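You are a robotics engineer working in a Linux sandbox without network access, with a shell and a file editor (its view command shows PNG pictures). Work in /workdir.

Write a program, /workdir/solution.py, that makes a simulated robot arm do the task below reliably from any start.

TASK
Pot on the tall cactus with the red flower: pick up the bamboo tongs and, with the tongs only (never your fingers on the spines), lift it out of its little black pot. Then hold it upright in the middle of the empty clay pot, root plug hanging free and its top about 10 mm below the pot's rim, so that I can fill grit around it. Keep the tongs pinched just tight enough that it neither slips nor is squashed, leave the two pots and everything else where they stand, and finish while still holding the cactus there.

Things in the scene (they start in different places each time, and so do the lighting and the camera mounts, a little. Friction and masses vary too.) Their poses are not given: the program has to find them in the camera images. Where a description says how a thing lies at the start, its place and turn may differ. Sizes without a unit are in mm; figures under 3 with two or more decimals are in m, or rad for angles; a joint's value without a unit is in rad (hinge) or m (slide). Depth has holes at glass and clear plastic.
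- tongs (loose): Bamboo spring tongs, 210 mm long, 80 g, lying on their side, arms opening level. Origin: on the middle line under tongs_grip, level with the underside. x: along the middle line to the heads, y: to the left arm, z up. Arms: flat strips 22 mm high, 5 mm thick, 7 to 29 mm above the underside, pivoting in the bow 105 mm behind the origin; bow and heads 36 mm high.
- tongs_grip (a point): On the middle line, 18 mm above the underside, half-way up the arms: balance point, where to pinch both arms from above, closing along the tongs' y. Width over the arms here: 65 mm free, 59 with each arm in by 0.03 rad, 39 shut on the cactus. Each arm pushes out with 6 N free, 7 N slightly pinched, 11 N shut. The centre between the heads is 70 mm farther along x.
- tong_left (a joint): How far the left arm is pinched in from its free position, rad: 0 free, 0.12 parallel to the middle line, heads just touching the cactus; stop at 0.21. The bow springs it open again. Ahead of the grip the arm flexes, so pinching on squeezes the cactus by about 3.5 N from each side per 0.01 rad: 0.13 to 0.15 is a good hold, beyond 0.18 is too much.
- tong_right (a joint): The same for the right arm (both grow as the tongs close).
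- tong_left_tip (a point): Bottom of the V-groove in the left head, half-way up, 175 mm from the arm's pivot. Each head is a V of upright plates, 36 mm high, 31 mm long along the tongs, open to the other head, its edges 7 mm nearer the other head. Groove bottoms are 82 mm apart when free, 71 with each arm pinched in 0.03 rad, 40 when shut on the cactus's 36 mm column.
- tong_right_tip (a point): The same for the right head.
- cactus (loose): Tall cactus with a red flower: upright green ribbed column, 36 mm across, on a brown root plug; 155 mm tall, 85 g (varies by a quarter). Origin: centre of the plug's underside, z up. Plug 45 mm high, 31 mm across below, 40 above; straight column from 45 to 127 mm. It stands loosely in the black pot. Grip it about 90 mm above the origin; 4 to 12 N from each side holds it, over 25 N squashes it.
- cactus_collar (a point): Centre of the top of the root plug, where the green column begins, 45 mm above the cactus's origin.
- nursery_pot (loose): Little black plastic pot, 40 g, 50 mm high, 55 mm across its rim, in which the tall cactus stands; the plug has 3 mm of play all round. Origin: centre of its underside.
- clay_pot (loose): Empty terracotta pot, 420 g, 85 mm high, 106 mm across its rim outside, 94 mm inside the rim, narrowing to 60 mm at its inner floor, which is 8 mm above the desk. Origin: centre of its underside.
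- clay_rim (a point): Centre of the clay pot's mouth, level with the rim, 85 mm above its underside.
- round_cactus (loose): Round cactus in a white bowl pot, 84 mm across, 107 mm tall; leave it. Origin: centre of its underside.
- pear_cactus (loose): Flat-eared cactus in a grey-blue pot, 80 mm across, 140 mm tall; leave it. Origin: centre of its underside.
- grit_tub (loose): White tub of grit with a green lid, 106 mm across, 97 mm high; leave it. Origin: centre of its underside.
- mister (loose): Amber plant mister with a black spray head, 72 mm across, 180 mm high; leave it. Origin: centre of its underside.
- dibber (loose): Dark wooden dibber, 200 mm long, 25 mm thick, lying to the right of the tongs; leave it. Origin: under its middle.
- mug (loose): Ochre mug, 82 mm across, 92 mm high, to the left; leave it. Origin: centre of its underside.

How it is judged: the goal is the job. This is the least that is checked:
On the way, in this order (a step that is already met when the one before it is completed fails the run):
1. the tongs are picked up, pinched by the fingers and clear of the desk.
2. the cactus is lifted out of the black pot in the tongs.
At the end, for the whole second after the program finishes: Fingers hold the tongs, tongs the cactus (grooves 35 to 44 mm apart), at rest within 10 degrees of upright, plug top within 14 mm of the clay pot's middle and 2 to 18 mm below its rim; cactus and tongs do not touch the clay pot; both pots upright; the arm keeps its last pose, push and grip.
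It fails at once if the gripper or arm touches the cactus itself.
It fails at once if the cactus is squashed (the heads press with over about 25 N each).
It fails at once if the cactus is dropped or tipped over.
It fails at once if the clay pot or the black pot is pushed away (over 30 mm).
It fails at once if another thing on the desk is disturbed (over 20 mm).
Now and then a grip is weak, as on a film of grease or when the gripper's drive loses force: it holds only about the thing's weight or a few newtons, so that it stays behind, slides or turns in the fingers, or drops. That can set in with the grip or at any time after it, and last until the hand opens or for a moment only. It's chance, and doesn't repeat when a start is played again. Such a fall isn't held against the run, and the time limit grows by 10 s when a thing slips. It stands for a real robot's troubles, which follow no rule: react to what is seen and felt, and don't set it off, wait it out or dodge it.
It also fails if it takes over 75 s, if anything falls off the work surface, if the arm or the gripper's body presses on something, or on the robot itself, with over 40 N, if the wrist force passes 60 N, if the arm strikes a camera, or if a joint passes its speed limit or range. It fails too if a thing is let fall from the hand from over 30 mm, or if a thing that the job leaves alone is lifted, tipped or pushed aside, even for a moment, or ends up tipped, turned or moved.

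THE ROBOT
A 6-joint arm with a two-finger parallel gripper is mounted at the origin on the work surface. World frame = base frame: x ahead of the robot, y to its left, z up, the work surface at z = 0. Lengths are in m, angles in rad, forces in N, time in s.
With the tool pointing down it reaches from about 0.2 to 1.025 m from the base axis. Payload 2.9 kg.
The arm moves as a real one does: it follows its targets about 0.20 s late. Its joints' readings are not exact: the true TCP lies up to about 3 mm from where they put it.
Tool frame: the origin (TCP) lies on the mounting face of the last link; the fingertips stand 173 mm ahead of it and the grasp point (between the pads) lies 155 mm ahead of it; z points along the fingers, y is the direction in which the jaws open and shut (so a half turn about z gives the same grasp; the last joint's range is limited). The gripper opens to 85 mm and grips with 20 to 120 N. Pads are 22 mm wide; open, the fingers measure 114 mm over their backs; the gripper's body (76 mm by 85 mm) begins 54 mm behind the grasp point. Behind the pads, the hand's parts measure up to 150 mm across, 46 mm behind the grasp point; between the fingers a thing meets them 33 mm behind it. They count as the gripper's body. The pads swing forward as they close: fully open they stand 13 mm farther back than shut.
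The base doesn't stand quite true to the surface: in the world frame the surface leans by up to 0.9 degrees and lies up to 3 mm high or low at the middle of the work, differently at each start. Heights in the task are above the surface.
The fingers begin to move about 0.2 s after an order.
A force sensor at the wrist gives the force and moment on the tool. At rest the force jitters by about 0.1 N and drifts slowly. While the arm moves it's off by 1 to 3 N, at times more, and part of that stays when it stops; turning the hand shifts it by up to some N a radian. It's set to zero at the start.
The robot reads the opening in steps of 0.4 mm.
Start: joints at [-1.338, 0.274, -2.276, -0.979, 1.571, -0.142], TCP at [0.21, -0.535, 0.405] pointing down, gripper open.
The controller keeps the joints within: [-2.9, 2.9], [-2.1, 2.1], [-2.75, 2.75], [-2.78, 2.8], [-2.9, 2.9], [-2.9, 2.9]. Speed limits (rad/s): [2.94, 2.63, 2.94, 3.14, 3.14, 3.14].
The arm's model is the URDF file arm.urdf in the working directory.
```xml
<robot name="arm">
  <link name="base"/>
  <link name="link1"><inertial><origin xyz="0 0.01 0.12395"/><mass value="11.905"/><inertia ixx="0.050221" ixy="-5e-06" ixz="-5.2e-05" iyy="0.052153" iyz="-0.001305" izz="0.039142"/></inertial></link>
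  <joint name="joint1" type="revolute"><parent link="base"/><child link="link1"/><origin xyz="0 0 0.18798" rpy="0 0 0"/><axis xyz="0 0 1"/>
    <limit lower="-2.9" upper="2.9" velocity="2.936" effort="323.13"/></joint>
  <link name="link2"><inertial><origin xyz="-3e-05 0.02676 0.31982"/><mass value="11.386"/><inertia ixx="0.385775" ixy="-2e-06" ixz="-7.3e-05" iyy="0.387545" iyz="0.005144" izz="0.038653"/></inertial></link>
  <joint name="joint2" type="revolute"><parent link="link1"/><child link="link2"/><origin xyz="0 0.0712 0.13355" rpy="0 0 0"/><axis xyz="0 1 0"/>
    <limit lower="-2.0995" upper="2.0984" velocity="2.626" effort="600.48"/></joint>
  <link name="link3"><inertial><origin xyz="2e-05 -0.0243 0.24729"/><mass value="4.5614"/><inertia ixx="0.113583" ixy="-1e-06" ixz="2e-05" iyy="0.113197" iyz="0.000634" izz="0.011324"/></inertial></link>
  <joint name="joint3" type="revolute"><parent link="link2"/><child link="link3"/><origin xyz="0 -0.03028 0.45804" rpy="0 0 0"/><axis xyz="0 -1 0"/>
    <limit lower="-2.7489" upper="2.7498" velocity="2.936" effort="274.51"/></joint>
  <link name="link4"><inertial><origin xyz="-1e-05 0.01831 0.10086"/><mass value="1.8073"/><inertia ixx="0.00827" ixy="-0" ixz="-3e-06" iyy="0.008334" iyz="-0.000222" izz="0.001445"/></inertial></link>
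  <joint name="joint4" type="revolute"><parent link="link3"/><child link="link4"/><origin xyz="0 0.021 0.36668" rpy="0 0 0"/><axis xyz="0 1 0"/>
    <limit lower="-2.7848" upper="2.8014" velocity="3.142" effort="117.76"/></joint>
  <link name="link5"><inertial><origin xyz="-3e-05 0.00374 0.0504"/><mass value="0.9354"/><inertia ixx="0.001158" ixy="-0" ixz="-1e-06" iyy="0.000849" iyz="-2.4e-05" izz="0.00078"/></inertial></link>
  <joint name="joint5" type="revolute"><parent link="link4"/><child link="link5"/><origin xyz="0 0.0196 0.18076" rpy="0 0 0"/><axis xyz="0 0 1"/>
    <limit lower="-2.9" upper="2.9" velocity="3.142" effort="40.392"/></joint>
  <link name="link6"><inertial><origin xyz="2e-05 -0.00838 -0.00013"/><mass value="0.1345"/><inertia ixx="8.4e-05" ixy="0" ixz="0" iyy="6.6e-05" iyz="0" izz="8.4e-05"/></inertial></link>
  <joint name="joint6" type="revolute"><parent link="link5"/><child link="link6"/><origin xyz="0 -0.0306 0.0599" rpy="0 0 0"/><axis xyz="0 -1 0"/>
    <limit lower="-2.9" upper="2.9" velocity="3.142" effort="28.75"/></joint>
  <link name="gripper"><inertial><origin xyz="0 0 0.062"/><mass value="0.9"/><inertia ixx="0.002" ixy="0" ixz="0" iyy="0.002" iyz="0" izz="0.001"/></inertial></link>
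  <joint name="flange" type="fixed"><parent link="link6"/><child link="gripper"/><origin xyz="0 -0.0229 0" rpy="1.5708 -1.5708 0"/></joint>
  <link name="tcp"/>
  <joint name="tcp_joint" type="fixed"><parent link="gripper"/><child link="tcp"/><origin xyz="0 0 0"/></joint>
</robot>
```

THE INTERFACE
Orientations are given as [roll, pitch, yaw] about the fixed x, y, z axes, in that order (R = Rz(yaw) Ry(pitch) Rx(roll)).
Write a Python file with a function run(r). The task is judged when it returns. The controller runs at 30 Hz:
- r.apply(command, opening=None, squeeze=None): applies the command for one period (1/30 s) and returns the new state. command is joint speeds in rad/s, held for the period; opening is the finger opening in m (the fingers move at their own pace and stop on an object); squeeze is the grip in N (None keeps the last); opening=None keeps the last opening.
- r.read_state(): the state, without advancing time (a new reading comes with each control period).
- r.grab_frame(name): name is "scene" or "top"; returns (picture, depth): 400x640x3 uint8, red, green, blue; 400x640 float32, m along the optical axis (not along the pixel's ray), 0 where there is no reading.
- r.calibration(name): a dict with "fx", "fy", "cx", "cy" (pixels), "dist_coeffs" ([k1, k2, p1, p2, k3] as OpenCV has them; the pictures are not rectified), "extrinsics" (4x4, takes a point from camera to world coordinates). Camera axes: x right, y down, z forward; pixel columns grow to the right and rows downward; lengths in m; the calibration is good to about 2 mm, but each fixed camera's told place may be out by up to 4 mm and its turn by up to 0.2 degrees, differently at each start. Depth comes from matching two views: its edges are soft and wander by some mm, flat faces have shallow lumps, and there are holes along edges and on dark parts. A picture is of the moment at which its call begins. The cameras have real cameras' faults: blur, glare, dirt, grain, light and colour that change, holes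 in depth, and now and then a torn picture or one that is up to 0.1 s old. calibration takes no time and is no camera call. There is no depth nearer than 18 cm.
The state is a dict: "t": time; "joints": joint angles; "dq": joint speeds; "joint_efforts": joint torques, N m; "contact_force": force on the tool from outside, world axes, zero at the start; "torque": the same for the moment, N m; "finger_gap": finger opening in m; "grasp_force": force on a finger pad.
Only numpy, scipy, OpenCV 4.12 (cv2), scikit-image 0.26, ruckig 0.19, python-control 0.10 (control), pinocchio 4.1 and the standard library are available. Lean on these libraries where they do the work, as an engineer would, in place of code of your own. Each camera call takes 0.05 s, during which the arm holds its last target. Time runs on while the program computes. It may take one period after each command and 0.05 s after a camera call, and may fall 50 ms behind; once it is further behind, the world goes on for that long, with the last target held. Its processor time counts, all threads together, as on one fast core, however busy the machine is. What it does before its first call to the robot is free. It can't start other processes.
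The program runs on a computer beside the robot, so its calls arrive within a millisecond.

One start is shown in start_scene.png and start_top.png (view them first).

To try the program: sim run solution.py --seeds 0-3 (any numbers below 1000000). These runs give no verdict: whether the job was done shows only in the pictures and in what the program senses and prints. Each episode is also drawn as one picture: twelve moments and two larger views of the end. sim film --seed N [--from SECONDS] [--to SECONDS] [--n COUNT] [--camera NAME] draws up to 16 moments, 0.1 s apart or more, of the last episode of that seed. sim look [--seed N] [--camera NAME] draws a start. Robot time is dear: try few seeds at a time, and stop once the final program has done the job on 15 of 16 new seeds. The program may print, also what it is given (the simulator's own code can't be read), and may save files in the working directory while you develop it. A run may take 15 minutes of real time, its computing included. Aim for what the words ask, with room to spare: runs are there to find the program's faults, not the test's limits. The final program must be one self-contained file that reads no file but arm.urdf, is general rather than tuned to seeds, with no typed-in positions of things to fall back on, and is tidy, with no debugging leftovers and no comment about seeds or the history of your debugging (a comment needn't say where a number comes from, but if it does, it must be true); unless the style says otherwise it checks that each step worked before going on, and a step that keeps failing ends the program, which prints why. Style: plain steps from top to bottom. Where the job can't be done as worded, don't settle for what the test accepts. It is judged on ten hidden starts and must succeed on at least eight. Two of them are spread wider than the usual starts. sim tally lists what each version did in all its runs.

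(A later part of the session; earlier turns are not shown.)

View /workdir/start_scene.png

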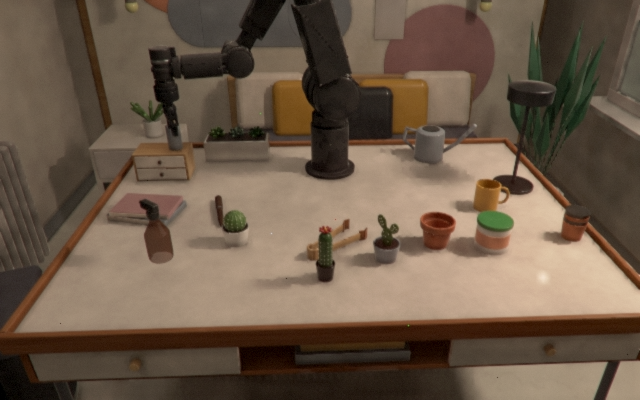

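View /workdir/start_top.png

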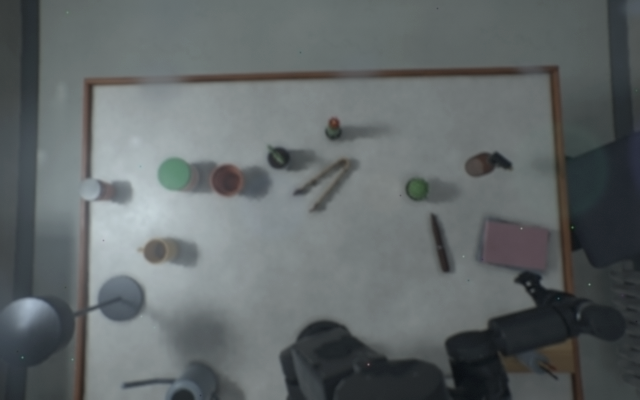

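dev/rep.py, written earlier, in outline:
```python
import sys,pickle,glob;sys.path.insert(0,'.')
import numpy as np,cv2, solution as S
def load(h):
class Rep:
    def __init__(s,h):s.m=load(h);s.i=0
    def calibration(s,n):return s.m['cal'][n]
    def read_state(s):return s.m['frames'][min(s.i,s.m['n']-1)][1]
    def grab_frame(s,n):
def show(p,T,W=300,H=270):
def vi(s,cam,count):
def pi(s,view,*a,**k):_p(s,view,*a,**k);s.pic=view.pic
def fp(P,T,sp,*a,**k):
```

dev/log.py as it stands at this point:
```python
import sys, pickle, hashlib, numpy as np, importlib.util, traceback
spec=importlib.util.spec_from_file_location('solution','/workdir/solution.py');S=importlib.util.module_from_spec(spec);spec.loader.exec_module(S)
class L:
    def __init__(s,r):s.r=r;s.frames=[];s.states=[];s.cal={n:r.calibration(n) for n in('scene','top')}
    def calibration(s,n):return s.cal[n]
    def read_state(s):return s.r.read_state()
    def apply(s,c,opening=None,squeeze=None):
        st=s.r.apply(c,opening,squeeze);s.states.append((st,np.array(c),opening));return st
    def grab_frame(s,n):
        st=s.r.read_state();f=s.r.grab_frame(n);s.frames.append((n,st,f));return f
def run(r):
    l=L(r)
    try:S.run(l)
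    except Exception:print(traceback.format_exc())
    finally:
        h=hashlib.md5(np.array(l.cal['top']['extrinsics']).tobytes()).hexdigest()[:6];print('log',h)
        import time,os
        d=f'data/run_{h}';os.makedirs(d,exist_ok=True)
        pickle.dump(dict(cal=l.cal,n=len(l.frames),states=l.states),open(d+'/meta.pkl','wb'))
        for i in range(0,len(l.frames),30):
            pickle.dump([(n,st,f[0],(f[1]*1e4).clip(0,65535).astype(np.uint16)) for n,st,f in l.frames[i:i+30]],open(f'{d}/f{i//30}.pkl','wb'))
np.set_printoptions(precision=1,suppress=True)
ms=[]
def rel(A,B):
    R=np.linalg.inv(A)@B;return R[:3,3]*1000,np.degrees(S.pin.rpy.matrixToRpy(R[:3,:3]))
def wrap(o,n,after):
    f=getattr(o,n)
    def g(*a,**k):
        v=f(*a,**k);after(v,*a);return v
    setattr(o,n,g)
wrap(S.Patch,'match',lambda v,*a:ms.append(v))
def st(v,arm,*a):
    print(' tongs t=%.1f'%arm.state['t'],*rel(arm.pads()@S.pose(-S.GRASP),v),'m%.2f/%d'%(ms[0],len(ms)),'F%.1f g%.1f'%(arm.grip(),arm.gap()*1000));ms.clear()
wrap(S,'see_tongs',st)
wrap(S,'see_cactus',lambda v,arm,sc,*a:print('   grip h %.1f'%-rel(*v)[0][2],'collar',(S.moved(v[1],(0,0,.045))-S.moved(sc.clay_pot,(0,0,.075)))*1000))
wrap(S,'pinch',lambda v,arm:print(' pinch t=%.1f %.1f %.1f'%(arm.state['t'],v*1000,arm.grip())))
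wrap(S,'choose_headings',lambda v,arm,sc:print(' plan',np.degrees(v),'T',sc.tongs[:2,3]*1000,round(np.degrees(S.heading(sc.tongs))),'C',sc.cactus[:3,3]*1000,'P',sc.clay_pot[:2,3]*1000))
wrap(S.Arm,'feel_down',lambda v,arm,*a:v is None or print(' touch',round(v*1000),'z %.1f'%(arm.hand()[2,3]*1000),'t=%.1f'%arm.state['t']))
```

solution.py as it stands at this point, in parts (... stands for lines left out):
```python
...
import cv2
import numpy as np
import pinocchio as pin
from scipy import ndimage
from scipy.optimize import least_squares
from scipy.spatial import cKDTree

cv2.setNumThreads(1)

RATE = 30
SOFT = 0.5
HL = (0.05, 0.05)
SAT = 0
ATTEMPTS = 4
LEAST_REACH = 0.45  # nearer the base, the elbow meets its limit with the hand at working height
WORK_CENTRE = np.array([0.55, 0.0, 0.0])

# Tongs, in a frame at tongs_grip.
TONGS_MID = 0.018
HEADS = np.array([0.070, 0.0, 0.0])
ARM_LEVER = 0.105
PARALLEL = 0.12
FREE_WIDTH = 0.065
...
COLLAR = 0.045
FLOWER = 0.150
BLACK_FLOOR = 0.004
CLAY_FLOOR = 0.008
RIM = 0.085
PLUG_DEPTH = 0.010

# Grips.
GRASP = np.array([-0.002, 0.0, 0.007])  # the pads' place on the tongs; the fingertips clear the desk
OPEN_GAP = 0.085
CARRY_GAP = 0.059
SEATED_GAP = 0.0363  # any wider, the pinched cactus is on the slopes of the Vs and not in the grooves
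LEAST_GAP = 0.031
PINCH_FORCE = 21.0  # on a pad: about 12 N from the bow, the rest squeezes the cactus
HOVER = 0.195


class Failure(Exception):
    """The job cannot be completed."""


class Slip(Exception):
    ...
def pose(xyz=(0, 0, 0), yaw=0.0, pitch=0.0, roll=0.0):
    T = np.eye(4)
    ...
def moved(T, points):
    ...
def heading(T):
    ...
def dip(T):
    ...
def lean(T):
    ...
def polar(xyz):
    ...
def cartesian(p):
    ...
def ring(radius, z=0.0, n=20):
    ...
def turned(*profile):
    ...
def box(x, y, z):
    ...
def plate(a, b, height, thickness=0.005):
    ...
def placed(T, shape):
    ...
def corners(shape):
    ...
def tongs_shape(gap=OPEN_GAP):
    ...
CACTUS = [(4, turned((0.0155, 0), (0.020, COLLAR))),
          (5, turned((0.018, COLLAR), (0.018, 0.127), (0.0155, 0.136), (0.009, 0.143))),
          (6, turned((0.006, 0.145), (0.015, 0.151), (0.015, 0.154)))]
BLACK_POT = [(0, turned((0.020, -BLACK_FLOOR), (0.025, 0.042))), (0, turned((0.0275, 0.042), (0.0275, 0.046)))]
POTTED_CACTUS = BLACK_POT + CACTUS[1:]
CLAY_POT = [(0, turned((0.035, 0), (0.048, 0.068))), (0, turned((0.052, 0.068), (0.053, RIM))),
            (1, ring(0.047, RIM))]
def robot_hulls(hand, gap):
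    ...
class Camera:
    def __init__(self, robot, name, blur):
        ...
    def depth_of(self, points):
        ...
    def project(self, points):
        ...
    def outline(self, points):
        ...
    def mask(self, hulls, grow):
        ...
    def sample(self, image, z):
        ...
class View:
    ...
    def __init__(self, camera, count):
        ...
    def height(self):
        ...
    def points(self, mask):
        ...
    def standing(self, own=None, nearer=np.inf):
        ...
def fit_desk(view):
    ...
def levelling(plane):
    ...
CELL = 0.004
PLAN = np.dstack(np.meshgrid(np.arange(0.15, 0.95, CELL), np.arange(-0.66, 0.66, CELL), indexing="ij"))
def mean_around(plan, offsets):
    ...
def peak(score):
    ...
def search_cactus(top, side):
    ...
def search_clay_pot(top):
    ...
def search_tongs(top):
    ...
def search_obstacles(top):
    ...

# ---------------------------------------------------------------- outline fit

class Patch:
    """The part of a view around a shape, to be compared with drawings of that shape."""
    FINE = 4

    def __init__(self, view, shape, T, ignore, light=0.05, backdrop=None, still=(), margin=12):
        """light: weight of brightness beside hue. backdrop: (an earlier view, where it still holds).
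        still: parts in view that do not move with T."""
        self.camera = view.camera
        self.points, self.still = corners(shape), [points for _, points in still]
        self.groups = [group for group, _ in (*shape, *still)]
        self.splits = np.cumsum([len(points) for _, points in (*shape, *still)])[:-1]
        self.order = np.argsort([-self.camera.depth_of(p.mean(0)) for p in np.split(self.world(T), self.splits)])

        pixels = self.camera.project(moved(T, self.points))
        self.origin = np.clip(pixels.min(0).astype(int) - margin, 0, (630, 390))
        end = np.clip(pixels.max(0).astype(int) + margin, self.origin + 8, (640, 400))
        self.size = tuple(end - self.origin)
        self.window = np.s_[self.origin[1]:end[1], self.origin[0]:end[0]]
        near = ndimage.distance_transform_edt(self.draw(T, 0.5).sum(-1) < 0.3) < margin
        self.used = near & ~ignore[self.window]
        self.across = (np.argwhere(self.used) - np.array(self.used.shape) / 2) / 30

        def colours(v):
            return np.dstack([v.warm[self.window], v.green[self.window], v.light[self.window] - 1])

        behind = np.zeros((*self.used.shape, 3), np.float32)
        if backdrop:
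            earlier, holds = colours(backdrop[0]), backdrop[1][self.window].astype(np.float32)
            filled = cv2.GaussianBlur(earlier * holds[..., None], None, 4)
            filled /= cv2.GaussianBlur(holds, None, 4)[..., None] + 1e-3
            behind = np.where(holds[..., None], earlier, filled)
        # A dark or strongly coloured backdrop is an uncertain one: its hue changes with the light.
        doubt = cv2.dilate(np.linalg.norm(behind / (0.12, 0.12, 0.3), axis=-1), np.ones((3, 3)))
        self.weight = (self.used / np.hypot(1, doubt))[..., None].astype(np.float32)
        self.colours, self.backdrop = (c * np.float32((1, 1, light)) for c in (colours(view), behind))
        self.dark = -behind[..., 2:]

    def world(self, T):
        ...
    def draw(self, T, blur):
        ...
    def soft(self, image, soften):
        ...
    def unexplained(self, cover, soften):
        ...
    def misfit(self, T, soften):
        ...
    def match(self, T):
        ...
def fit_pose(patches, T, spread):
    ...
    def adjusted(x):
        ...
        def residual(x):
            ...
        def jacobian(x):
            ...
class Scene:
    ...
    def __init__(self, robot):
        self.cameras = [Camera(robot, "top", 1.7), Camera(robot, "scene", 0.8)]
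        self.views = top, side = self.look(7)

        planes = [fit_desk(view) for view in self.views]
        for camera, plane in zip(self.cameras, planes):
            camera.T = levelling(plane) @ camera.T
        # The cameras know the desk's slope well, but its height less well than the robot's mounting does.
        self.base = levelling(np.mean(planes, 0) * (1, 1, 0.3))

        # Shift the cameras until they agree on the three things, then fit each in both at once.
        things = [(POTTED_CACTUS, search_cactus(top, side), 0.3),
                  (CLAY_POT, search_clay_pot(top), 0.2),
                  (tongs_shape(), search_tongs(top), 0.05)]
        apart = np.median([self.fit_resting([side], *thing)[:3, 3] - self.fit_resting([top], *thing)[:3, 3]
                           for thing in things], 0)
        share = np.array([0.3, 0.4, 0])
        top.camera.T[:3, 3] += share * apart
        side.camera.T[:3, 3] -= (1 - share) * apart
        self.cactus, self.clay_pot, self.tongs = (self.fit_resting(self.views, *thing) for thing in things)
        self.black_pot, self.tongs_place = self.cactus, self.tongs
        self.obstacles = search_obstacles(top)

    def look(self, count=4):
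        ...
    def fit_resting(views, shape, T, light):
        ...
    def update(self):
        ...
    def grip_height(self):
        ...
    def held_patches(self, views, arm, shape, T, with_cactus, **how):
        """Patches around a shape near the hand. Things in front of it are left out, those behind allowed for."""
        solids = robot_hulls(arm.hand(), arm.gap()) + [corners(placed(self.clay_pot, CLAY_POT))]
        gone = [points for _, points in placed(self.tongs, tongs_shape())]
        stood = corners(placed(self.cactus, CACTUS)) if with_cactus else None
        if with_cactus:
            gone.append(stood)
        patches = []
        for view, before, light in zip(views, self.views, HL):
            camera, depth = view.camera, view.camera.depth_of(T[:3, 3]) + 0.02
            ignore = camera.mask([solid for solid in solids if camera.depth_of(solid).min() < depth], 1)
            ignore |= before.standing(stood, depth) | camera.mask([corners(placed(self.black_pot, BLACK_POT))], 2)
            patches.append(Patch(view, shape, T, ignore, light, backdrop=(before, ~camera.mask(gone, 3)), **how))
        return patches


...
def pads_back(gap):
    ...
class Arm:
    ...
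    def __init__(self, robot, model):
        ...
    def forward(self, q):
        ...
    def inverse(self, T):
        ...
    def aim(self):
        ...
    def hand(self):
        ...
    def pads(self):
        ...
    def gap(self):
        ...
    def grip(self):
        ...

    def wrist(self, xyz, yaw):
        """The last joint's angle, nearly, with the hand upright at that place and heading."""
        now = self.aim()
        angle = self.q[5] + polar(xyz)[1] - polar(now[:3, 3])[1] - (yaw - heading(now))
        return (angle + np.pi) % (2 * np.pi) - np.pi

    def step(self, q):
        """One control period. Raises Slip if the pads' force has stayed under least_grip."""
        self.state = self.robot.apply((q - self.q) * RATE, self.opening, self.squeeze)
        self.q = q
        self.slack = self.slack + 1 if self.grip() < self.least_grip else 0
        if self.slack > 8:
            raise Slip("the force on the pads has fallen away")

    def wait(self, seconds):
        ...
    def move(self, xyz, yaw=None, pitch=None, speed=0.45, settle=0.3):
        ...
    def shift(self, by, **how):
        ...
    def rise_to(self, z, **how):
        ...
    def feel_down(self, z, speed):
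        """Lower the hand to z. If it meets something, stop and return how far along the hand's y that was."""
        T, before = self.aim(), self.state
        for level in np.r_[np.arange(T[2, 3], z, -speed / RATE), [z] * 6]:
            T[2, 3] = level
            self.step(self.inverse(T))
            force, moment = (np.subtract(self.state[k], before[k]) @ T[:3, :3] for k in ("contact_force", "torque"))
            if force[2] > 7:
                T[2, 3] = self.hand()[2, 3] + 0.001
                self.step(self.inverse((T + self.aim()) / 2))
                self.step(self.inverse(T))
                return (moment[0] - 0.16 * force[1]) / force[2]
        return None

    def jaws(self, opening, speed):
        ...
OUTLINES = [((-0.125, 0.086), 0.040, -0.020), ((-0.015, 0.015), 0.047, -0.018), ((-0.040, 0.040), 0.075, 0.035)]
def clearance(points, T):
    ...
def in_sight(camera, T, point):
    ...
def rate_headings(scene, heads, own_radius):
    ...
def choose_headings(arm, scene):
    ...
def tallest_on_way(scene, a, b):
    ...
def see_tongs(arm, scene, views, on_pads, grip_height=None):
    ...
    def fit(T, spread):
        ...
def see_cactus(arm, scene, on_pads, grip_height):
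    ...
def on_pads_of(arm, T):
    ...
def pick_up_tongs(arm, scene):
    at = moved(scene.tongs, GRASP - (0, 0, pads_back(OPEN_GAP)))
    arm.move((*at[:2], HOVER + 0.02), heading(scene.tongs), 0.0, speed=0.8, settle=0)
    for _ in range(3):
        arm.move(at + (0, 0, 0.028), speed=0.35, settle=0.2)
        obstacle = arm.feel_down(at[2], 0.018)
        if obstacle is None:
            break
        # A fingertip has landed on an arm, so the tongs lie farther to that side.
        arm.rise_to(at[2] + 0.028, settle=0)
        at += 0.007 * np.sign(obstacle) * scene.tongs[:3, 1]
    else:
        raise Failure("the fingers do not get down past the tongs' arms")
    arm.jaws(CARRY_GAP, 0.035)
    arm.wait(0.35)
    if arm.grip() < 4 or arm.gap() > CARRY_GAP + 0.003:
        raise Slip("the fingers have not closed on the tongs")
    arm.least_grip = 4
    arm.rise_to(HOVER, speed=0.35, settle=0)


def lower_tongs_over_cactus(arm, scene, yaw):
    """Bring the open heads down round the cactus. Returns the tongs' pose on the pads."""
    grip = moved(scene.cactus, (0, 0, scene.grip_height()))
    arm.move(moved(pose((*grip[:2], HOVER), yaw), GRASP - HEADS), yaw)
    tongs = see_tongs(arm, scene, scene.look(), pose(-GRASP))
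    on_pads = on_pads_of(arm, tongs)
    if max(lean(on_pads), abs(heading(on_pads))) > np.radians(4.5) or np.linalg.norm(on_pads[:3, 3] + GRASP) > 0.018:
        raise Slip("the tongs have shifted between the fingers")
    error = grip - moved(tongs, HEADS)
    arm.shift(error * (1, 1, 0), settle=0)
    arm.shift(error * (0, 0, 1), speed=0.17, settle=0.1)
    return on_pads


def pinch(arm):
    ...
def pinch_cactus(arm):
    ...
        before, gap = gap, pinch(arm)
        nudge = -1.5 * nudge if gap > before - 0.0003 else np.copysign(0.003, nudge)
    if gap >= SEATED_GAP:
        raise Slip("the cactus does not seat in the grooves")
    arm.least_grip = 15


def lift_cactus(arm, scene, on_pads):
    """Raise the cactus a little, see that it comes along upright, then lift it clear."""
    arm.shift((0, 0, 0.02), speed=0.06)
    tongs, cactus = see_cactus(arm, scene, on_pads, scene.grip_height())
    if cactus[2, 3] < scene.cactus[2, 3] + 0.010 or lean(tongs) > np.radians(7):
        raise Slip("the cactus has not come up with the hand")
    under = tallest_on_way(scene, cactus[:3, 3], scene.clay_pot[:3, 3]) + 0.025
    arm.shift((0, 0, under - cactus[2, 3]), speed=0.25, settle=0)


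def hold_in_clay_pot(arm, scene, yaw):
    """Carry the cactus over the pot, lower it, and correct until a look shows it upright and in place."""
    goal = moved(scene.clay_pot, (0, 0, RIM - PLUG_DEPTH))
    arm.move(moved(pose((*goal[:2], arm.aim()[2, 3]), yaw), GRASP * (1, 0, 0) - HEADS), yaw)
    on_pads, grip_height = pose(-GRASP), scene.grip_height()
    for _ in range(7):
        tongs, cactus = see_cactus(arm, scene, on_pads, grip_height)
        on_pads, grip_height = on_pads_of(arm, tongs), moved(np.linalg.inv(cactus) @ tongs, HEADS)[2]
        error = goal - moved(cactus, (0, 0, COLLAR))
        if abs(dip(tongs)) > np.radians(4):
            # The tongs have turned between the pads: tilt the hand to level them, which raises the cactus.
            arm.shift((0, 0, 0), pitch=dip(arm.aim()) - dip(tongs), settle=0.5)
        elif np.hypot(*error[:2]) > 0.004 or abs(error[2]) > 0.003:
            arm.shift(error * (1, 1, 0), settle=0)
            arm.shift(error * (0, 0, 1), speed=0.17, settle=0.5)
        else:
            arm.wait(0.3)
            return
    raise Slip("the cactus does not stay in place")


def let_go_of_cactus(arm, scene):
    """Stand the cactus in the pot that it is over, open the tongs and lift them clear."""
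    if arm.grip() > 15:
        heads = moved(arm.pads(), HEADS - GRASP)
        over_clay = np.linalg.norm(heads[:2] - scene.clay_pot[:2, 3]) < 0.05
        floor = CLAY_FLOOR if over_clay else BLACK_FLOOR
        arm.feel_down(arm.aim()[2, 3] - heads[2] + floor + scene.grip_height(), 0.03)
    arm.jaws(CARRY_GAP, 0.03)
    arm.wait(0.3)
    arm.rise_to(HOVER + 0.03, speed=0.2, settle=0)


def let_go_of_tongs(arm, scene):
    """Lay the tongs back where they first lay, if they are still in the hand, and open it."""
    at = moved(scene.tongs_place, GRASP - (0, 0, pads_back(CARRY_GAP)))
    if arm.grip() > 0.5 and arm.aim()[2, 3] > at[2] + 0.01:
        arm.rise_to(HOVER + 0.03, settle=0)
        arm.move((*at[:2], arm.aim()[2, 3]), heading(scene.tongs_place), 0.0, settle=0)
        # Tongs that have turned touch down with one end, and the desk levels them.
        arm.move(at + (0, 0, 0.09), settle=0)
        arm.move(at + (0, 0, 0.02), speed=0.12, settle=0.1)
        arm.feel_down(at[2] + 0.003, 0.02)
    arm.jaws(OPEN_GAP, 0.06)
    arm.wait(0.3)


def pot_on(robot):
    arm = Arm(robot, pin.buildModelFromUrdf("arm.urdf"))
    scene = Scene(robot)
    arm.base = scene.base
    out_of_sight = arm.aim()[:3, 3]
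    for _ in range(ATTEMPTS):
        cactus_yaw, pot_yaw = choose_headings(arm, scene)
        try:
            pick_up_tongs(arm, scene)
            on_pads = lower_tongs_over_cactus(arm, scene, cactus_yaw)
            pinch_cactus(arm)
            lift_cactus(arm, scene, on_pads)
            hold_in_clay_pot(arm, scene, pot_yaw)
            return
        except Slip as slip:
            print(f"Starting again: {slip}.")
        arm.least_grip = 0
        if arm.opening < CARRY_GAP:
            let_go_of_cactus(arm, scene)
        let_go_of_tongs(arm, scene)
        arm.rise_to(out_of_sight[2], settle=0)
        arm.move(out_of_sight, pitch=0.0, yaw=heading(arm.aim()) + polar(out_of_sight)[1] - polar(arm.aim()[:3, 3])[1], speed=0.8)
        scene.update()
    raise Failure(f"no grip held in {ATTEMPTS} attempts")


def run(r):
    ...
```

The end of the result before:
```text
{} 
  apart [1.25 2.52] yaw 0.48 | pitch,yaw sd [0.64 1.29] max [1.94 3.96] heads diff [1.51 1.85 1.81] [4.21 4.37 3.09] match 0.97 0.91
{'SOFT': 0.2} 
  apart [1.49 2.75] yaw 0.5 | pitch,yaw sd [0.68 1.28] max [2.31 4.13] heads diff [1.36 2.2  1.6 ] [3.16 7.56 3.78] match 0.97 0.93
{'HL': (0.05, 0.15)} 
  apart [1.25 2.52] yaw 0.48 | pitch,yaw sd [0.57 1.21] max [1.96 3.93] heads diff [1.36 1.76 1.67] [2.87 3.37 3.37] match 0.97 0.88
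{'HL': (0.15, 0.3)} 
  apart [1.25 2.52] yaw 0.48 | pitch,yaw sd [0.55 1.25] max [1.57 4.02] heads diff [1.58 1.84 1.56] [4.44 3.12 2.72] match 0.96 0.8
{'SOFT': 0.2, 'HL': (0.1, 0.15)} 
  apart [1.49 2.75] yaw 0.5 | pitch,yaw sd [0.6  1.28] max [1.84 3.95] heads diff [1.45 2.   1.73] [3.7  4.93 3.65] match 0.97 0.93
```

```bash
cd /workdir; python3 dev/bench.py "[{'HL':(.08,.15)}]" v
```

```text
{'HL': (0.08, 0.15)} 
  apart [1.25 2.52] yaw 0.48 | pitch,yaw sd [0.59 1.21] max [2.01 3.94] heads diff [1.49 1.81 1.56] [3.83 3.86 2.82] match 0.97 0.88
2e1cc7 [ 0.3 -0.  -2.2  0.4  0.   0. ] -0.3
[[-0.8 -1.9 -1.4  0.3 -0.5 -1.6 -0.8 -3.9 -0.8 97.1]
 [-0.2 -1.  -0.9 -0.1  0.6 -1.3 -0.2 -2.6 -1.6 96.5]
 [-2.  -3.  -0.6 -0.4  0.7 -1.1 -2.  -4.3 -1.4 97.5]
 [-3.2 -2.7 -1.4 -0.4  0.9 -1.4 -3.2 -4.4 -2.5 97.6]]
467be4 [-3.7  0.   0.   2.7  1.2 -3.4] -0.7
[[-6.5  0.3 -2.3 -0.4 -0.1 -0.8 -6.5 -0.7 -2.2 97.2]
 [-7.5  1.4 -0.8 -0.1  0.3  0.4 -7.5  1.9 -1.2 87.9]
 [-8.4  0.4 -0.   0.  -0.4 -1.4 -8.4 -1.3  0.4 96. ]
 [-7.3  0.9 -1.6  0.1  0.  -1.1 -7.3 -0.5 -1.6 91.2]]
529a3b [ 0.   2.2 -1.4 -1.7  0.6  0. ] -0.5
[[ 7.8 -5.5  0.8  0.3 -0.8 -2.   7.8 -8.   1.9 96.2]]
54077f [ 0.   0.  -1.6  3.2  1.4 -3.2] -0.1
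[[-1.4  1.7  1.  -0.2 -0.4  0.7 -1.4  2.5  1.5 97.6]
 [-2.7 -0.6 -0.4  0.5  0.7 -0.6 -2.7 -1.3 -1.3 97.6]
 [ 2.6  1.3  2.5  0.4  0.3  0.3  2.6  1.7  2.2 97.6]
 [-1.2 -0.9  0.5  0.1  0.   0.7 -1.2 -0.1  0.4 98.7]]
55f0a3 [ 0.5  0.  -0.1  2.9  0.  -2.2] 0.7
[[-2.8 -2.5  0.4 -0.5 -0.1  6.3 -3.2  5.2  0.6 98. ]
 [-4.8 -0.5  0.4 -0.1 -0.3  7.8 -5.5  9.   0.8 95.7]
 [-2.2  1.6 -1.4 -0.2 -0.2  8.4 -3.  11.8 -1.1 96.3]
 [-2.1  1.2  0.6 -0.4 -0.9  6.3 -2.5  8.9  1.8 95.8]]
75d487 [ 0.  -1.5 -0.   5.2  1.5  0. ] -0.8
[[-2.8  2.6  0.2  0.1 -0.3 -2.6 -2.9 -0.5  0.6 95.9]
 [-1.7  2.1  1.5 -0.4  0.2 -2.5 -1.8 -1.   1.3 96.7]
 [-2.8  4.7  0.8 -0.3  1.  -1.6 -2.9  2.8 -0.4 95.6]
 [-3.2  5.2 -0.3 -0.2  1.  -1.4 -3.3  3.6 -1.5 93. ]]
a6e580 [ 0.   0.  -1.7  1.   0.1 -3.7] -0.1
[[ 5.5  1.9  1.9 -0.7 -0.4  1.   5.5  3.2  2.4 96.6]
 [ 4.3  1.4  1.2  0.1 -0.1  0.9  4.3  2.5  1.3 96.9]
 [ 8.  -0.2 -0.7  0.3 -0.3  1.1  8.   1.1 -0.3 95.6]
 [ 6.2 -0.3  0.6  0.2  2.   0.9  6.2  0.8 -1.9 97.5]]
b4d02f [ 0.6  0.  -0.8  2.5  0.  -2.2] 0.8
[[-4.5  3.6  0.7 -0.1 -0.5 -0.7 -4.5  2.7  1.3 96.2]
 [-3.9  3.6  0.9 -0.5 -0.7 -0.7 -3.9  2.7  1.7 96.5]
 [-5.9 -0.9  3.5  0.1  0.4 -0.9 -5.9 -2.   3.1 96.8]
 [-6.5 -3.6  0.6  0.3 -0.6 -0.6 -6.5 -4.3  1.3 97.7]]
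b6dc4e [ 1.4  2.6 -0.  -1.6  0.   0. ] -0.1
[[-1.8 -0.6 -0.6 -0.1 -0.1 -0.3 -1.8 -1.  -0.5 98.1]
 [-2.9 -1.8  0.4 -0.4 -0.  -1.1 -2.9 -3.1  0.4 97. ]
 [-3.6  1.4 -1.1 -0.2  0.5  0.6 -3.6  2.1 -1.7 96.8]
 [-3.4  1.6 -1.5 -0.3  0.8  0.3 -3.4  2.  -2.4 97.7]]
d1c2d4 [-0.   7.5  0.   0.   0.8 -1.5] -0.3
[[-6.2  3.6  3.2 -0.6 -0.6  0.9 -6.2  4.7  3.8 98.9]
 [-7.4  6.1  1.2 -0.2 -0.5  0.8 -7.4  7.1  1.9 98.1]
 [-9.3  2.7  1.4 -0.4 -0.7  0.6 -9.3  3.5  2.2 98.2]
 [-8.5  3.7  0.4 -0.4 -0.3  0.7 -8.5  4.5  0.7 97. ]]
ddfa03 [ 0.2  4.   0.   0.  -0.9 -1.6] 0.1
[[ 1.5 -3.9 -1.6 -0.1 -0.4 -1.4  1.4 -5.6 -1.1 97.4]
 [ 2.4 -2.7  1.  -0.6 -0.5 -0.8  2.4 -3.7  1.6 97.1]
 [ 4.6 -1.8 -0.1 -0.3 -0.8 -0.9  4.6 -2.9  0.8 97.1]
 [ 6.8 -2.9  0.4 -0.2 -0.7 -1.4  6.8 -4.7  1.3 97.4]]
e71225 [ 0.   0.  -4.8  4.1  0.3 -5.1] -0.5
[[-2.7  2.3 -1.2  0.1 -0.1  0.9 -2.7  3.4 -1.1 97.4]
 [-4.7  1.9  1.8 -0.2  0.1  0.9 -4.7  3.   1.7 97. ]
 [ 1.7 -0.4  3.   0.2  0.7  0.8  1.7  0.6  2.2 96.8]
 [ 2.1 -1.6  2.1  0.   0.3  0.8  2.1 -0.6  1.7 96.2]]
fdd5cd [ 0.   3.3 -0.8 -0.2  0.3  0. ] 0.5
[[13.7 -2.3 -0.6 -0.  -0.6  3.9 13.5  2.5  0.1 97.7]]
fe97d6 [ 0.6  0.1  0.  -3.4 -2.1  0. ] 0.4
[[ 1.5 -0.6 -1.2  0.1  0.1  0.2  1.5 -0.4 -1.3 96.7]
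 [-1.3  0.3 -0.7 -0.4 -0.2  0.4 -1.3  0.8 -0.5 94.3]
 [-0.3  0.6 -0.4 -0.4 -0.5  0.7 -0.3  1.4  0.2 96.4]
 [-0.1  0.3  0.3 -0.1 -0.2  0.2 -0.1  0.6  0.6 97.3]]
```

```bash
cd /workdir; python3 - <<'E'
s=open('solution.py').read()
def rep(a,b):
    global s
    assert a in s,a
    s=s.replace(a,b)
rep("SOFT = 0.5\nHL = (0.05, 0.05)\nSAT = 0\n","")
s=s.replace("+ SOFT)","+ 0.5)")
rep("zip(views, self.views, HL)","zip(views, self.views, (0.08, 0.15))")
rep("ignore, light=0.05, backdrop","ignore, light, backdrop")
rep("SEATED_GAP = 0.0363  # any wider, the pinched cactus is on the slopes of the Vs and not in the grooves","SEATED_GAP = 0.039  # any wider, the pinched cactus is on the heads' edges and not in their grooves")
rep("HOVER = 0.195","HOVER = 0.215  # the held tongs pass over everything at this height")
rep("arm.move((*at[:2], HOVER + 0.02), heading","arm.move((*at[:2], HOVER), heading")
s=s.replace("HOVER + 0.03","HOVER + 0.02")
a=s.index("    if max(lean(on_pads)");b=s.index("def lift_cactus")
s=s[:a]+'''    if lean(on_pads) > np.radians(5) or abs(heading(on_pads)) > np.radians(10) \\
            or np.linalg.norm(on_pads[:3, 3] + GRASP) > 0.022:
        raise Slip("the tongs have shifted between the fingers")
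    # Turn the hand by as much as the tongs sit askew in it, with the heads over the cactus.
    yaw -= heading(on_pads)
    heads = moved(tongs, HEADS)
    over = (*grip[:2], heads[2]) - moved(pose(yaw=-heading(on_pads)), heads - arm.aim()[:3, 3])
    arm.move(over, yaw, settle=0)
    arm.shift((0, 0, grip[2] - heads[2]), speed=0.2, settle=0.1)
    return on_pads


def pinch_cactus(arm):
    """Close the tongs until the pads feel a good hold."""
    arm.jaws(0.042, 0.025)
    while arm.grip() < PINCH_FORCE - 2 and arm.opening > LEAST_GAP:  # the force goes on rising a little
        arm.jaws(arm.opening - 0.00016, 0.005)
    arm.wait(0.3)
    if arm.grip() < PINCH_FORCE - 3 or arm.gap() > SEATED_GAP:
        raise Slip("the tongs have not closed with the cactus in their grooves")
    arm.least_grip = LOADED_GRIP


'''+s[b:]
rep("PINCH_FORCE = 21.0  #","LOADED_GRIP = 15.0  # more than the bow alone pushes back with\nPINCH_FORCE = 22.0  #")
rep("    arm.shift((0, 0, under - cactus[2, 3]), speed=0.25, settle=0)","    arm.rise_to(max(arm.aim()[2, 3] + under - cactus[2, 3], HOVER - 0.005), speed=0.25, settle=0)")
rep("> 0.004 or abs(error[2]) > 0.003","> 0.005 or abs(error[2]) > 0.003")
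a=s.index("    if arm.grip() > 15:");b=s.index("    arm.jaws(CARRY_GAP, 0.03)")
s=s[:a]+'''    if arm.grip() > LOADED_GRIP:
        heads = moved(arm.hand(), HEADS)
        floor = CLAY_FLOOR if np.linalg.norm(heads[:2] - scene.clay_pot[:2, 3]) < 0.05 else BLACK_FLOOR
        arm.feel_down(floor + scene.grip_height() + GRASP[2] - pads_back(arm.gap()) - 0.002, 0.03)
'''+s[b:]
rep('''        arm.rise_to(out_of_sight[2], settle=0)
        arm.move(out_of_sight, pitch=0.0, yaw=heading(arm.aim()) + polar(out_of_sight)[1] - polar(arm.aim()[:3, 3])[1], speed=0.8)
''','''        arm.rise_to(out_of_sight[2], settle=0)
        arm.move(out_of_sight, arm.straight_yaw(out_of_sight), 0.0, speed=0.9)
''')
rep('''    def step(self, q):''','''    def straight_yaw(self, xyz):
        """The hand's heading at that place with the last joint at zero."""
        return self.wrist(xyz, 0.0)

    def step(self, q):''')
rep("on_pads, grip_height = pose(-GRASP), scene.grip_height()","on_pads, grip_height = pose(-GRASP, heading(on_pads)), scene.grip_height()")
rep("def hold_in_clay_pot(arm, scene, yaw):","def hold_in_clay_pot(arm, scene, on_pads, yaw):")
rep("hold_in_clay_pot(arm, scene, pot_yaw)","hold_in_clay_pot(arm, scene, on_pads, pot_yaw)")
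rep("    arm.move(moved(pose((*goal[:2], arm.aim()[2, 3]), yaw), GRASP * (1, 0, 0) - HEADS), yaw)\n","    arm.move(moved(pose((*goal[:2], arm.aim()[2, 3]), yaw), GRASP * (1, 0, 0) - HEADS), yaw - heading(on_pads))\n")
rep("< 2.65]","< 2.6]")
open('solution.py','w').write(s)
s=open('dev/log.py').read()
s=s.replace("wrap(S,'pinch',lambda v,arm:print(' pinch t=%.1f %.1f %.1f'%(arm.state['t'],v*1000,arm.grip())))","wrap(S,'pinch_cactus',lambda v,arm:print(' pinch t=%.1f %.1f %.1f'%(arm.state['t'],arm.gap()*1000,arm.grip())))")
open('dev/log.py','w').write(s)
E
cat > dev/dips.py <<'E'
import pickle,glob,numpy as np
for p in sorted(glob.glob('data/run_*/meta.pkl')):
    S=pickle.load(open(p,'rb'))['states']
    g=np.array([s[0]['finger_gap'] for s in S])*1000;f=np.array([s[0]['grasp_force'] for s in S]);o=np.array([s[2] for s in S])*1000
    st=[i for i in range(15,len(S)-1) if np.ptp(o[i-15:i+1])==0 and o[i]<60]
    bad=[i for i in st if abs(f[i]-f[i-2])>1.5 or abs(g[i]-o[i])>1.2]
    if bad:print(p,len(bad),[(round(S[i][0]['t'],1),round(g[i],1),round(f[i],1)) for i in bad[:8]])
E
python3 dev/dips.py; sim run dev/log.py --seeds 8,13,16-21 | grep -v "printed:\|drawn"
```

```text
seed 8: ran (26.31 s, 2.58 s of it while the program computed)
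  peaks (forces smoothed over 0.04 s; joint_speed as a share of its limit): {'wrist_N': 7.08, 'joint_speed': 0.68}
     plan [-72.  78.] T [507.9 -55.5] 102 C [378.7 275.4   4. ] P [656.5 -47.4]
     tongs t=10.8 [ 3.3 -2.9 -0.2] [-0.  -0.8  1.2] m0.99/1 F6.6 g59.0
     pinch t=15.5 35.4 23.4
     tongs t=16.4 [ 5.9 -0.2  0.8] [ 0.2 -0.8  0.5] m0.98/1 F23.3 g35.4
       grip h 91.9 collar [-276.5  320.5   -5.3]
     tongs t=20.8 [-2.6  2.  -1.5] [-0.6  0.1  1.2] m0.97/1 F23.3 g35.4
       grip h 90.6 collar [ -1.8  -1.1 113. ]
     tongs t=23.9 [-1.3  0.2 -1. ] [-1.2 -0.1  0.5] m0.98/1 F23.3 g35.4
       grip h 90.3 collar [ 3.9 -0.9  0.9]
    Holding the cactus in the clay pot.
    log fdd5cd
seed 13: ran (25.32 s, 2.83 s of it while the program computed)
  peaks (forces smoothed over 0.04 s; joint_speed as a share of its limit): {'wrist_N': 6.16, 'joint_speed': 0.66}
     plan [78. 78.] T [ 604.3 -111.3] 159 C [634.3  46.6   4. ] P [719.8 -47.2]
     tongs t=10.4 [ 3.8 -4.9  1.1] [-0.3 -0.2 -0.2] m0.97/1 F6.6 g59.0
     pinch t=15.1 35.4 24.3
     tongs t=16.0 [ 3.3 -7.1  0.2] [-0.7 -0.4 -1.6] m0.97/1 F24.2 g35.4
       grip h 92.1 collar [-80.6  93.4  -5.3]
     tongs t=18.5 [ 3.4 -5.9 -0.8] [-0.4 -0.3 -1. ] m0.96/1 F24.2 g35.4
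       grip h 92.5 collar [ 7.   3.1 82.9]
     tongs t=21.1 [ 4.8 -7.9 -0.3] [-0.9 -0.7 -2. ] m0.96/1 F24.2 g35.4
       grip h 92.4 collar [ 5.7 -0.6  1.8]
     tongs t=23.0 [ 4.6 -6.7  0.5] [-1.2 -0.7 -2.1] m0.96/1 F24.2 g35.4
       grip h 92.4 collar [-1.4 -0.1 -0.8]
    Holding the cactus in the clay pot.
    log 529a3b
seed 16: ran (25.52 s, 2.55 s of it while the program computed)
  peaks (forces smoothed over 0.04 s; joint_speed as a share of its limit): {'wrist_N': 43.04, 'joint_speed': 0.52}
     plan [78. 78.] T [536.  75.] 116 C [489.9 274.2   4. ] P [ 377.7 -285.9]
     tongs t=10.2 [-5.7  4.3  3.1] [-0.   0.   1.8] m0.93/1 F6.5 g59.0
     pinch t=15.0 35.1 23.5
     tongs t=15.9 [-6.2  3.7  3.7] [ 0.  -0.2  1.1] m0.81/1 F23.1 g35.1
       grip h 91.7 collar [111.6 559.7  -5. ]
     tongs t=20.4 [-5.9  4.6  4.2] [-0.1 -0.1  0.7] m0.96/1 F23.1 g35.1
       grip h 90.7 collar [ -3.5  -4.9 105.2]
     tongs t=23.2 [-5.5  1.5  4. ] [-0.2  0.3  1.3] m0.96/1 F23.1 g35.1
       grip h 90.7 collar [ 2.4 -1.1  0.1]
    Holding the cactus in the clay pot.
    log 43c6d5
seed 17: ran (28.07 s, 3.14 s of it while the program computed)
  peaks (forces smoothed over 0.04 s; joint_speed as a share of its limit): {'wrist_N': 6.67, 'joint_speed': 0.69}
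     plan [-78.  78.] T [507.3  59.2] 146 C [ 491.9 -318.     4. ] P [427.2 314.9]
     tongs t=12.9 [-6.  -1.1 -1.6] [ 0.4 -0.3 -0.7] m0.98/1 F6.5 g59.0
     pinch t=17.6 35.4 23.2
     tongs t=18.5 [-6.8 -2.8 -2.2] [ 0.8  1.1 -1.3] m0.97/1 F22.9 g35.4
       grip h 92.0 collar [  62.  -631.7   -8.8]
     tongs t=22.7 [-3.8 -0.1 -0.3] [-0.3  0.4 -0.9] m0.98/1 F22.9 g35.4
       grip h 92.1 collar [  1.2  -4.8 119.7]
     tongs t=25.7 [-4.   0.3 -0.5] [-0.8  0.3 -1. ] m0.98/1 F22.9 g35.4
       grip h 92.1 collar [-0.3  0.7  0.7]
    Holding the cactus in the clay pot.
    log 4fcc36
seed 18: stopped at 7.27 s: the force at the wrist passed 60 N (7.27 s, 1.01 s of it while the program computed)
  peaks (forces smoothed over 0.04 s; joint_speed as a share of its limit): {'wrist_N': 60.56, 'joint_speed': 0.68}
     plan [ 78. -78.] T [581.  -11.3] 134 C [558.5 205.2   4. ] P [ 545.2 -312.4]
    log fc1bb2
seed 19: ran (23.53 s, 2.03 s of it while the program computed)
  peaks (forces smoothed over 0.04 s; joint_speed as a share of its limit): {'wrist_N': 6.87, 'joint_speed': 0.45}
     plan [78. 78.] T [592.1 -13.8] 109 C [680.2 155.2   4. ] P [385.1 424.2]
     tongs t=9.7 [ 1.3 -0.1 -2.6] [-0.2 -0.1 -0.3] m0.97/1 F6.6 g59.0
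     pinch t=14.3 35.4 23.8
     tongs t=15.3 [-0.4  0.3 -0.9] [-0.6  0.5  0.1] m0.97/1 F23.7 g35.4
       grip h 91.7 collar [ 295.2 -269.3   -7.3]
     tongs t=18.7 [-1.9 -3.6  2.1] [-0.4 -0.3 -1.1] m0.98/1 F23.7 g35.4
       grip h 92.0 collar [ 5.9 -2.7 85.3]
     tongs t=21.2 [-1.4 -4.5  1.8] [-0.8 -0.1 -2. ] m0.98/1 F23.7 g35.4
       grip h 91.9 collar [1.9 0.4 0.9]
    Holding the cactus in the clay pot.
    log 35d07b
seed 20: ran (22.64 s, 2.01 s of it while the program computed)
  peaks (forces smoothed over 0.04 s; joint_speed as a share of its limit): {'wrist_N': 6.94, 'joint_speed': 0.46}
     plan [78. 72.] T [ 502.2 -145.5] 111 C [ 447.4 -266.3    4. ] P [ 647.7 -240.1]
     tongs t=9.6 [ 1.   1.1 -0.1] [-0.1 -1.1 -0.4] m0.98/1 F6.6 g59.0
     pinch t=14.2 35.4 23.4
     tongs t=15.1 [ 2. -0.  2.] [-0.4 -0.4  0.5] m0.97/1 F23.2 g35.4
       grip h 92.0 collar [-200.3  -26.5   -6.2]
     tongs t=17.9 [-0.3  1.1  0.6] [-0.5 -0.2  0.4] m0.97/1 F23.2 g35.4
       grip h 92.0 collar [-2.7  0.8 84.6]
     tongs t=20.5 [1.1 1.1 2.2] [-0.9 -1.5  0.9] m0.98/1 F23.2 g35.4
       grip h 93.8 collar [2.6 1.8 1.8]
    Holding the cactus in the clay pot.
    log 7c57e4
seed 21: ran (25.76 s, 2.06 s of it while the program computed)
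  peaks (forces smoothed over 0.04 s; joint_speed as a share of its limit): {'wrist_N': 7.11, 'joint_speed': 0.67}
     plan [ 78. -78.] T [489.8 -80.1] 110 C [437.8 340.3   4. ] P [ 577.4 -354.8]
     tongs t=10.3 [ 1.4 -1.1  0.5] [ 0.  -0.5 -0.5] m0.97/1 F6.6 g59.0
     pinch t=14.9 35.4 23.5
     tongs t=15.9 [-0.8 -2.1 -0.2] [-0.1  0.6 -1.3] m0.88/1 F23.3 g35.4
       grip h 91.5 collar [-138.7  693.3   -6.6]
     tongs t=20.4 [-1.5  0.2 -2.5] [ 0.1  0.6 -1.3] m0.96/1 F23.3 g35.4
       grip h 92.5 collar [ -0.2   2.7 121.7]
     tongs t=23.4 [-4.2 -1.3 -4.5] [ 0.2  1.7 -2.5] m0.95/1 F23.3 g35.4
       grip h 92.2 collar [-3.8  1.7 -2.6]
    Holding the cactus in the clay pot.
    log c92620
8 run
```

```bash
cd /workdir; cat > dev/p2.py <<'E'
from rep import *
np.set_printoptions(precision=2,linewidth=200)
for h in sys.argv[1:]:
    r=Rep(h);arm=S.Arm(r,S.pin.buildModelFromUrdf('arm.urdf'));ti=[];_d=S.fit_desk
    S.fit_desk=lambda v:(ti.append(_d(v)),ti[-1])[1]
    sc=S.Scene(r);arm.base=sc.base;S.fit_desk=_d
    print(h,np.array(ti)*1000)
    St=r.m['states'];f=np.array([s[0]['contact_force'][2] for s in St[:260]]);k=np.argmax(f>5)
    for s in St[k-12:k+40:2]:
        a=s[0];print(round(a['t'],2),'z %.1f'%(arm.forward(a['joints'])[2,3]*1000),round(s[2]*1000,1),round(a['finger_gap']*1000,1),round(a['grasp_force'],1),a['contact_force'],a['torque'])
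E
python3 dev/p2.py fc1bb2 43c6d5
```

```text
fc1bb2 [[11.74  5.16 -9.28]
 [11.82  5.55 -3.21]]
6.58 z 14.4 85.0 84.9 0.0 [ 3.49 -1.21  0.38] [-0.01  0.    0.12]
6.64 z 13.3 85.0 84.9 0.0 [ 3.43 -1.3   0.23] [-0.01  0.    0.12]
6.71 z 12.5 83.9 84.9 0.0 [ 3.3  -0.88  0.49] [-0.02 -0.    0.12]
6.78 z 12.3 81.6 84.9 0.0 [ 3.25 -1.07 -0.03] [-0.01  0.    0.12]
6.84 z 12.3 79.3 84.9 0.0 [ 3.28 -1.09  0.25] [-0.02 -0.    0.11]
6.91 z 12.3 77.1 84.1 0.0 [ 3.41 -0.88  0.2 ] [-0.01 -0.    0.12]
6.97 z 12.3 74.8 81.9 10.9 [-8.1  -3.25 22.2 ] [-0.76  2.46 -0.02]
7.04 z 12.5 72.6 81.2 25.5 [-22.01  -1.04  50.95] [-0.59  5.12 -0.02]
7.11 z 12.6 70.3 80.8 23.0 [-21.57  -3.95  44.31] [-1.08  4.86 -0.11]
7.17 z 13.4 68.0 79.0 23.6 [-27.34  -7.07  44.66] [-1.82  6.36 -0.17]
7.24 z 14.6 65.8 75.6 24.6 [-33.4  -12.33  53.9 ] [-2.83  7.71 -0.34]
43c6d5 [[-3.01 -8.86 -4.94]
 [-1.57 -4.13 -4.44]]
4.54 z 123.2 85.0 84.9 0.0 [ 2.68 -0.31  1.22] [-0.    0.01  0.01]
4.61 z 101.0 85.0 84.9 0.0 [-0.7  -3.06 -2.39] [-0.   -0.03  0.02]
4.67 z 80.1 85.0 84.9 0.0 [-1.31 -0.78 -1.63] [-0.02 -0.02  0.02]
4.74 z 62.6 85.0 84.9 0.0 [-2.68  1.71 -0.95] [ 0.03  0.03 -0.01]
4.81 z 50.1 85.0 84.9 0.0 [1.02 0.51 0.24] [ 0.01 -0.    0.01]
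4.88 z 42.6 85.0 84.9 0.0 [ 0.2  -0.62 -1.6 ] [-0.   -0.01  0.01]
4.94 z 39.4 85.0 84.9 3.8 [-0.91  0.66  7.02] [ 0.35 -0.04  0.06]
5.01 z 39.7 85.0 84.9 0.0 [-0.33 -0.35 -1.12] [-0.02 -0.    0.02]
5.08 z 40.7 85.0 84.9 0.0 [ 0.15  0.28 -0.15] [-0.   -0.02  0.  ]
5.14 z 41.4 85.0 84.9 0.0 [ 0.39 -0.1   0.45] [-0.  0. -0.]
5.21 z 42.0 85.0 84.9 0.0 [-0.33 -0.24  0.69] [0.01 0.   0.  ]
5.28 z 41.6 85.0 84.9 0.0 [ 0.17 -0.05  0.13] [ 0.01 -0.01 -0.  ]
5.34 z 40.2 85.0 84.9 0.0 [-0.31  0.43  0.45] [0.01 0.01 0.  ]
5.41 z 38.3 85.0 84.9 0.0 [-0.25 -0.75 -0.77] [-0.01 -0.01  0.01]
5.47 z 36.5 85.0 84.9 0.0 [ 0.02 -0.22 -0.62] [-0.01  0.    0.01]
5.54 z 34.9 85.0 84.9 0.0 [-0.15  0.06  0.05] [ 0.   -0.01  0.  ]
5.61 z 33.5 85.0 84.9 0.0 [-0.38 -0.29 -0.01] [0. 0. 0.]
5.67 z 32.3 85.0 84.9 0.0 [0.05 0.18 0.  ] [ 0.01 -0.01 -0.  ]
5.74 z 31.2 85.0 84.9 0.0 [ 0.26 -0.22  0.07] [-0.   -0.01  0.01]
5.81 z 30.0 85.0 84.9 0.0 [-0.13 -0.35 -0.34] [-0.01 -0.01  0.01]
5.88 z 28.8 85.0 84.9 0.0 [ 0.2   0.29 -0.23] [ 0.01 -0.01 -0.  ]
5.94 z 27.6 85.0 84.9 0.0 [-0.22  0.04 -0.23] [-0.   -0.01  0.  ]
6.01 z 26.4 85.0 84.9 0.0 [ 0.11  0.45 -0.42] [ 0.01 -0.02  0.  ]
6.08 z 25.2 85.0 84.9 0.0 [ 0.05 -0.06  0.09] [ 0.   -0.    0.01]
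6.14 z 24.0 85.0 84.9 0.0 [-0.64 -0.16 -0.  ] [0.   0.01 0.01]
6.21 z 22.8 85.0 84.9 0.0 [-0.53 -0.33 -0.28] [-0.01 -0.01  0.01]
```

```bash
cd /workdir; python3 - <<'E'
s=open('solution.py').read()
def rep(a,b):
    global s
    assert a in s,a
    s=s.replace(a,b)
rep("GRASP = np.array([-0.002, 0.0, 0.007])  # the pads' place on the tongs; the fingertips clear the desk","GRASP = np.array([-0.002, 0.0, 0.012])  # the pads' place on the tongs; the fingertips stay 12 mm off the desk")
rep("(1, 1, 0.3))","(1, 1, 0.15))")
rep('''        arm.move(at + (0, 0, 0.028), speed=0.35, settle=0.2)
        obstacle = arm.feel_down(at[2], 0.018)
''','''        # Creep while the fingertips pass the top edges of the arms.
        arm.move(at + (0, 0, 0.026), speed=0.3, settle=0.25)
        obstacle = arm.feel_down(at[2] + 0.009, 0.008)
''')
rep("arm.rise_to(at[2] + 0.028, settle=0)","arm.rise_to(at[2] + 0.026, settle=0)")
rep('''    arm.jaws(CARRY_GAP, 0.035)
''','''    arm.move(at, speed=0.04, settle=0.1)
    arm.jaws(CARRY_GAP, 0.035)
''')
rep("if force[2] > 7:","if force[2] > 5:")
open('solution.py','w').write(s)
E
cat > dev/inj_side.py <<'E'
exec(open('/workdir/dev/log.py').read())
_pk=S.pick_up_tongs
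def pk(arm,sc):
    T=sc.tongs;sc.tongs=T@S.pose((0,.012,0))
    try:_pk(arm,sc)
    finally:sc.tongs=T
S.pick_up_tongs=pk
E
sim run dev/inj_side.py --seeds 20 | grep -v "printed:\|drawn";sim run dev/log.py --seeds 16,18 | grep -v "printed:\|drawn"
```

```text
seed 20: ran (28.18 s, 1.95 s of it while the program computed)
  peaks (forces smoothed over 0.04 s; joint_speed as a share of its limit): {'wrist_N': 13.25, 'joint_speed': 0.68}
     plan [-78. -78.] T [ 502.1 -145.4] 111 C [ 447.4 -266.5    4. ] P [ 647.5 -240.1]
     touch -72 z 35.2 t=6.1
     tongs t=15.1 [-0.5 -0.4  0.9] [ 0.1 -1.3  1.5] m0.98/1 F6.6 g59.0
     pinch t=19.8 35.4 23.5
     tongs t=20.8 [-1.  -1.5  0.7] [ 0.6 -0.   0.6] m0.98/1 F23.1 g35.4
       grip h 92.0 collar [-202.3  -26.8   -7.8]
     tongs t=23.5 [ 0.4 -3.5 -1.5] [0.6 0.1 0.2] m0.98/1 F23.1 g35.4
       grip h 91.7 collar [-5.8 -1.  78.3]
     tongs t=25.9 [-0.  -4.7 -3.2] [ 1.2  0.8 -0.4] m0.98/1 F23.1 g35.4
       grip h 89.9 collar [0.7 0.5 0.2]
    Holding the cactus in the clay pot.
    log 7c57e4
1 run
seed 16: ran (25.65 s, 1.45 s of it while the program computed)
  peaks (forces smoothed over 0.04 s; joint_speed as a share of its limit): {'wrist_N': 8.37, 'joint_speed': 0.52}
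     plan [78. 78.] T [536.3  74.5] 116 C [490.  274.2   4. ] P [ 377.3 -286.1]
     tongs t=10.7 [-3.4  3.8  0.8] [-0.  -0.3  0.5] m0.94/1 F6.6 g59.0
     pinch t=15.3 35.4 23.4
     tongs t=16.3 [-3.6  2.5  1.6] [-0.1 -0.6 -0.4] m0.84/1 F23.2 g35.4
       grip h 91.7 collar [113.9 560.2  -4.6]
     tongs t=20.6 [-4.   4.6  2.2] [0.  0.3 0.4] m0.96/1 F23.2 g35.4
       grip h 90.5 collar [ -4.5  -3.1 103.9]
     tongs t=23.3 [-3.6  2.   1.6] [0.  0.3 0.8] m0.96/1 F23.2 g35.4
       grip h 90.5 collar [ 2.2 -0.7  0. ]
    Holding the cactus in the clay pot.
    log 43c6d5
seed 18: ran (25.82 s, 2.02 s of it while the program computed)
  peaks (forces smoothed over 0.04 s; joint_speed as a share of its limit): {'wrist_N': 6.7, 'joint_speed': 0.68}
     plan [ 78. -78.] T [580.9 -11.1] 134 C [558.5 205.3   4. ] P [ 545.4 -312.3]
     tongs t=11.2 [-1.3  2.6  1.2] [-0.3  0.1  0.9] m0.98/1 F6.5 g59.0
     pinch t=16.0 35.4 23.1
     tongs t=17.0 [-1.3  2.3  0.4] [-0.7  0.5  1.1] m0.96/1 F22.9 g35.4
       grip h 91.8 collar [ 12.6 517.4  -7.1]
     tongs t=20.7 [-5.4 -1.1 -0.5] [ 0.2  0.5 -0.9] m0.97/1 F22.9 g35.4
       grip h 91.5 collar [ -3.3   5.7 110.5]
     tongs t=23.5 [-7.7 -1.6 -1.8] [ 0.7  1.3 -1.4] m0.98/1 F22.9 g35.4
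       grip h 91.6 collar [-1.9  0.5 -2.9]
    Holding the cactus in the clay pot.
    log fc1bb2
2 run
```

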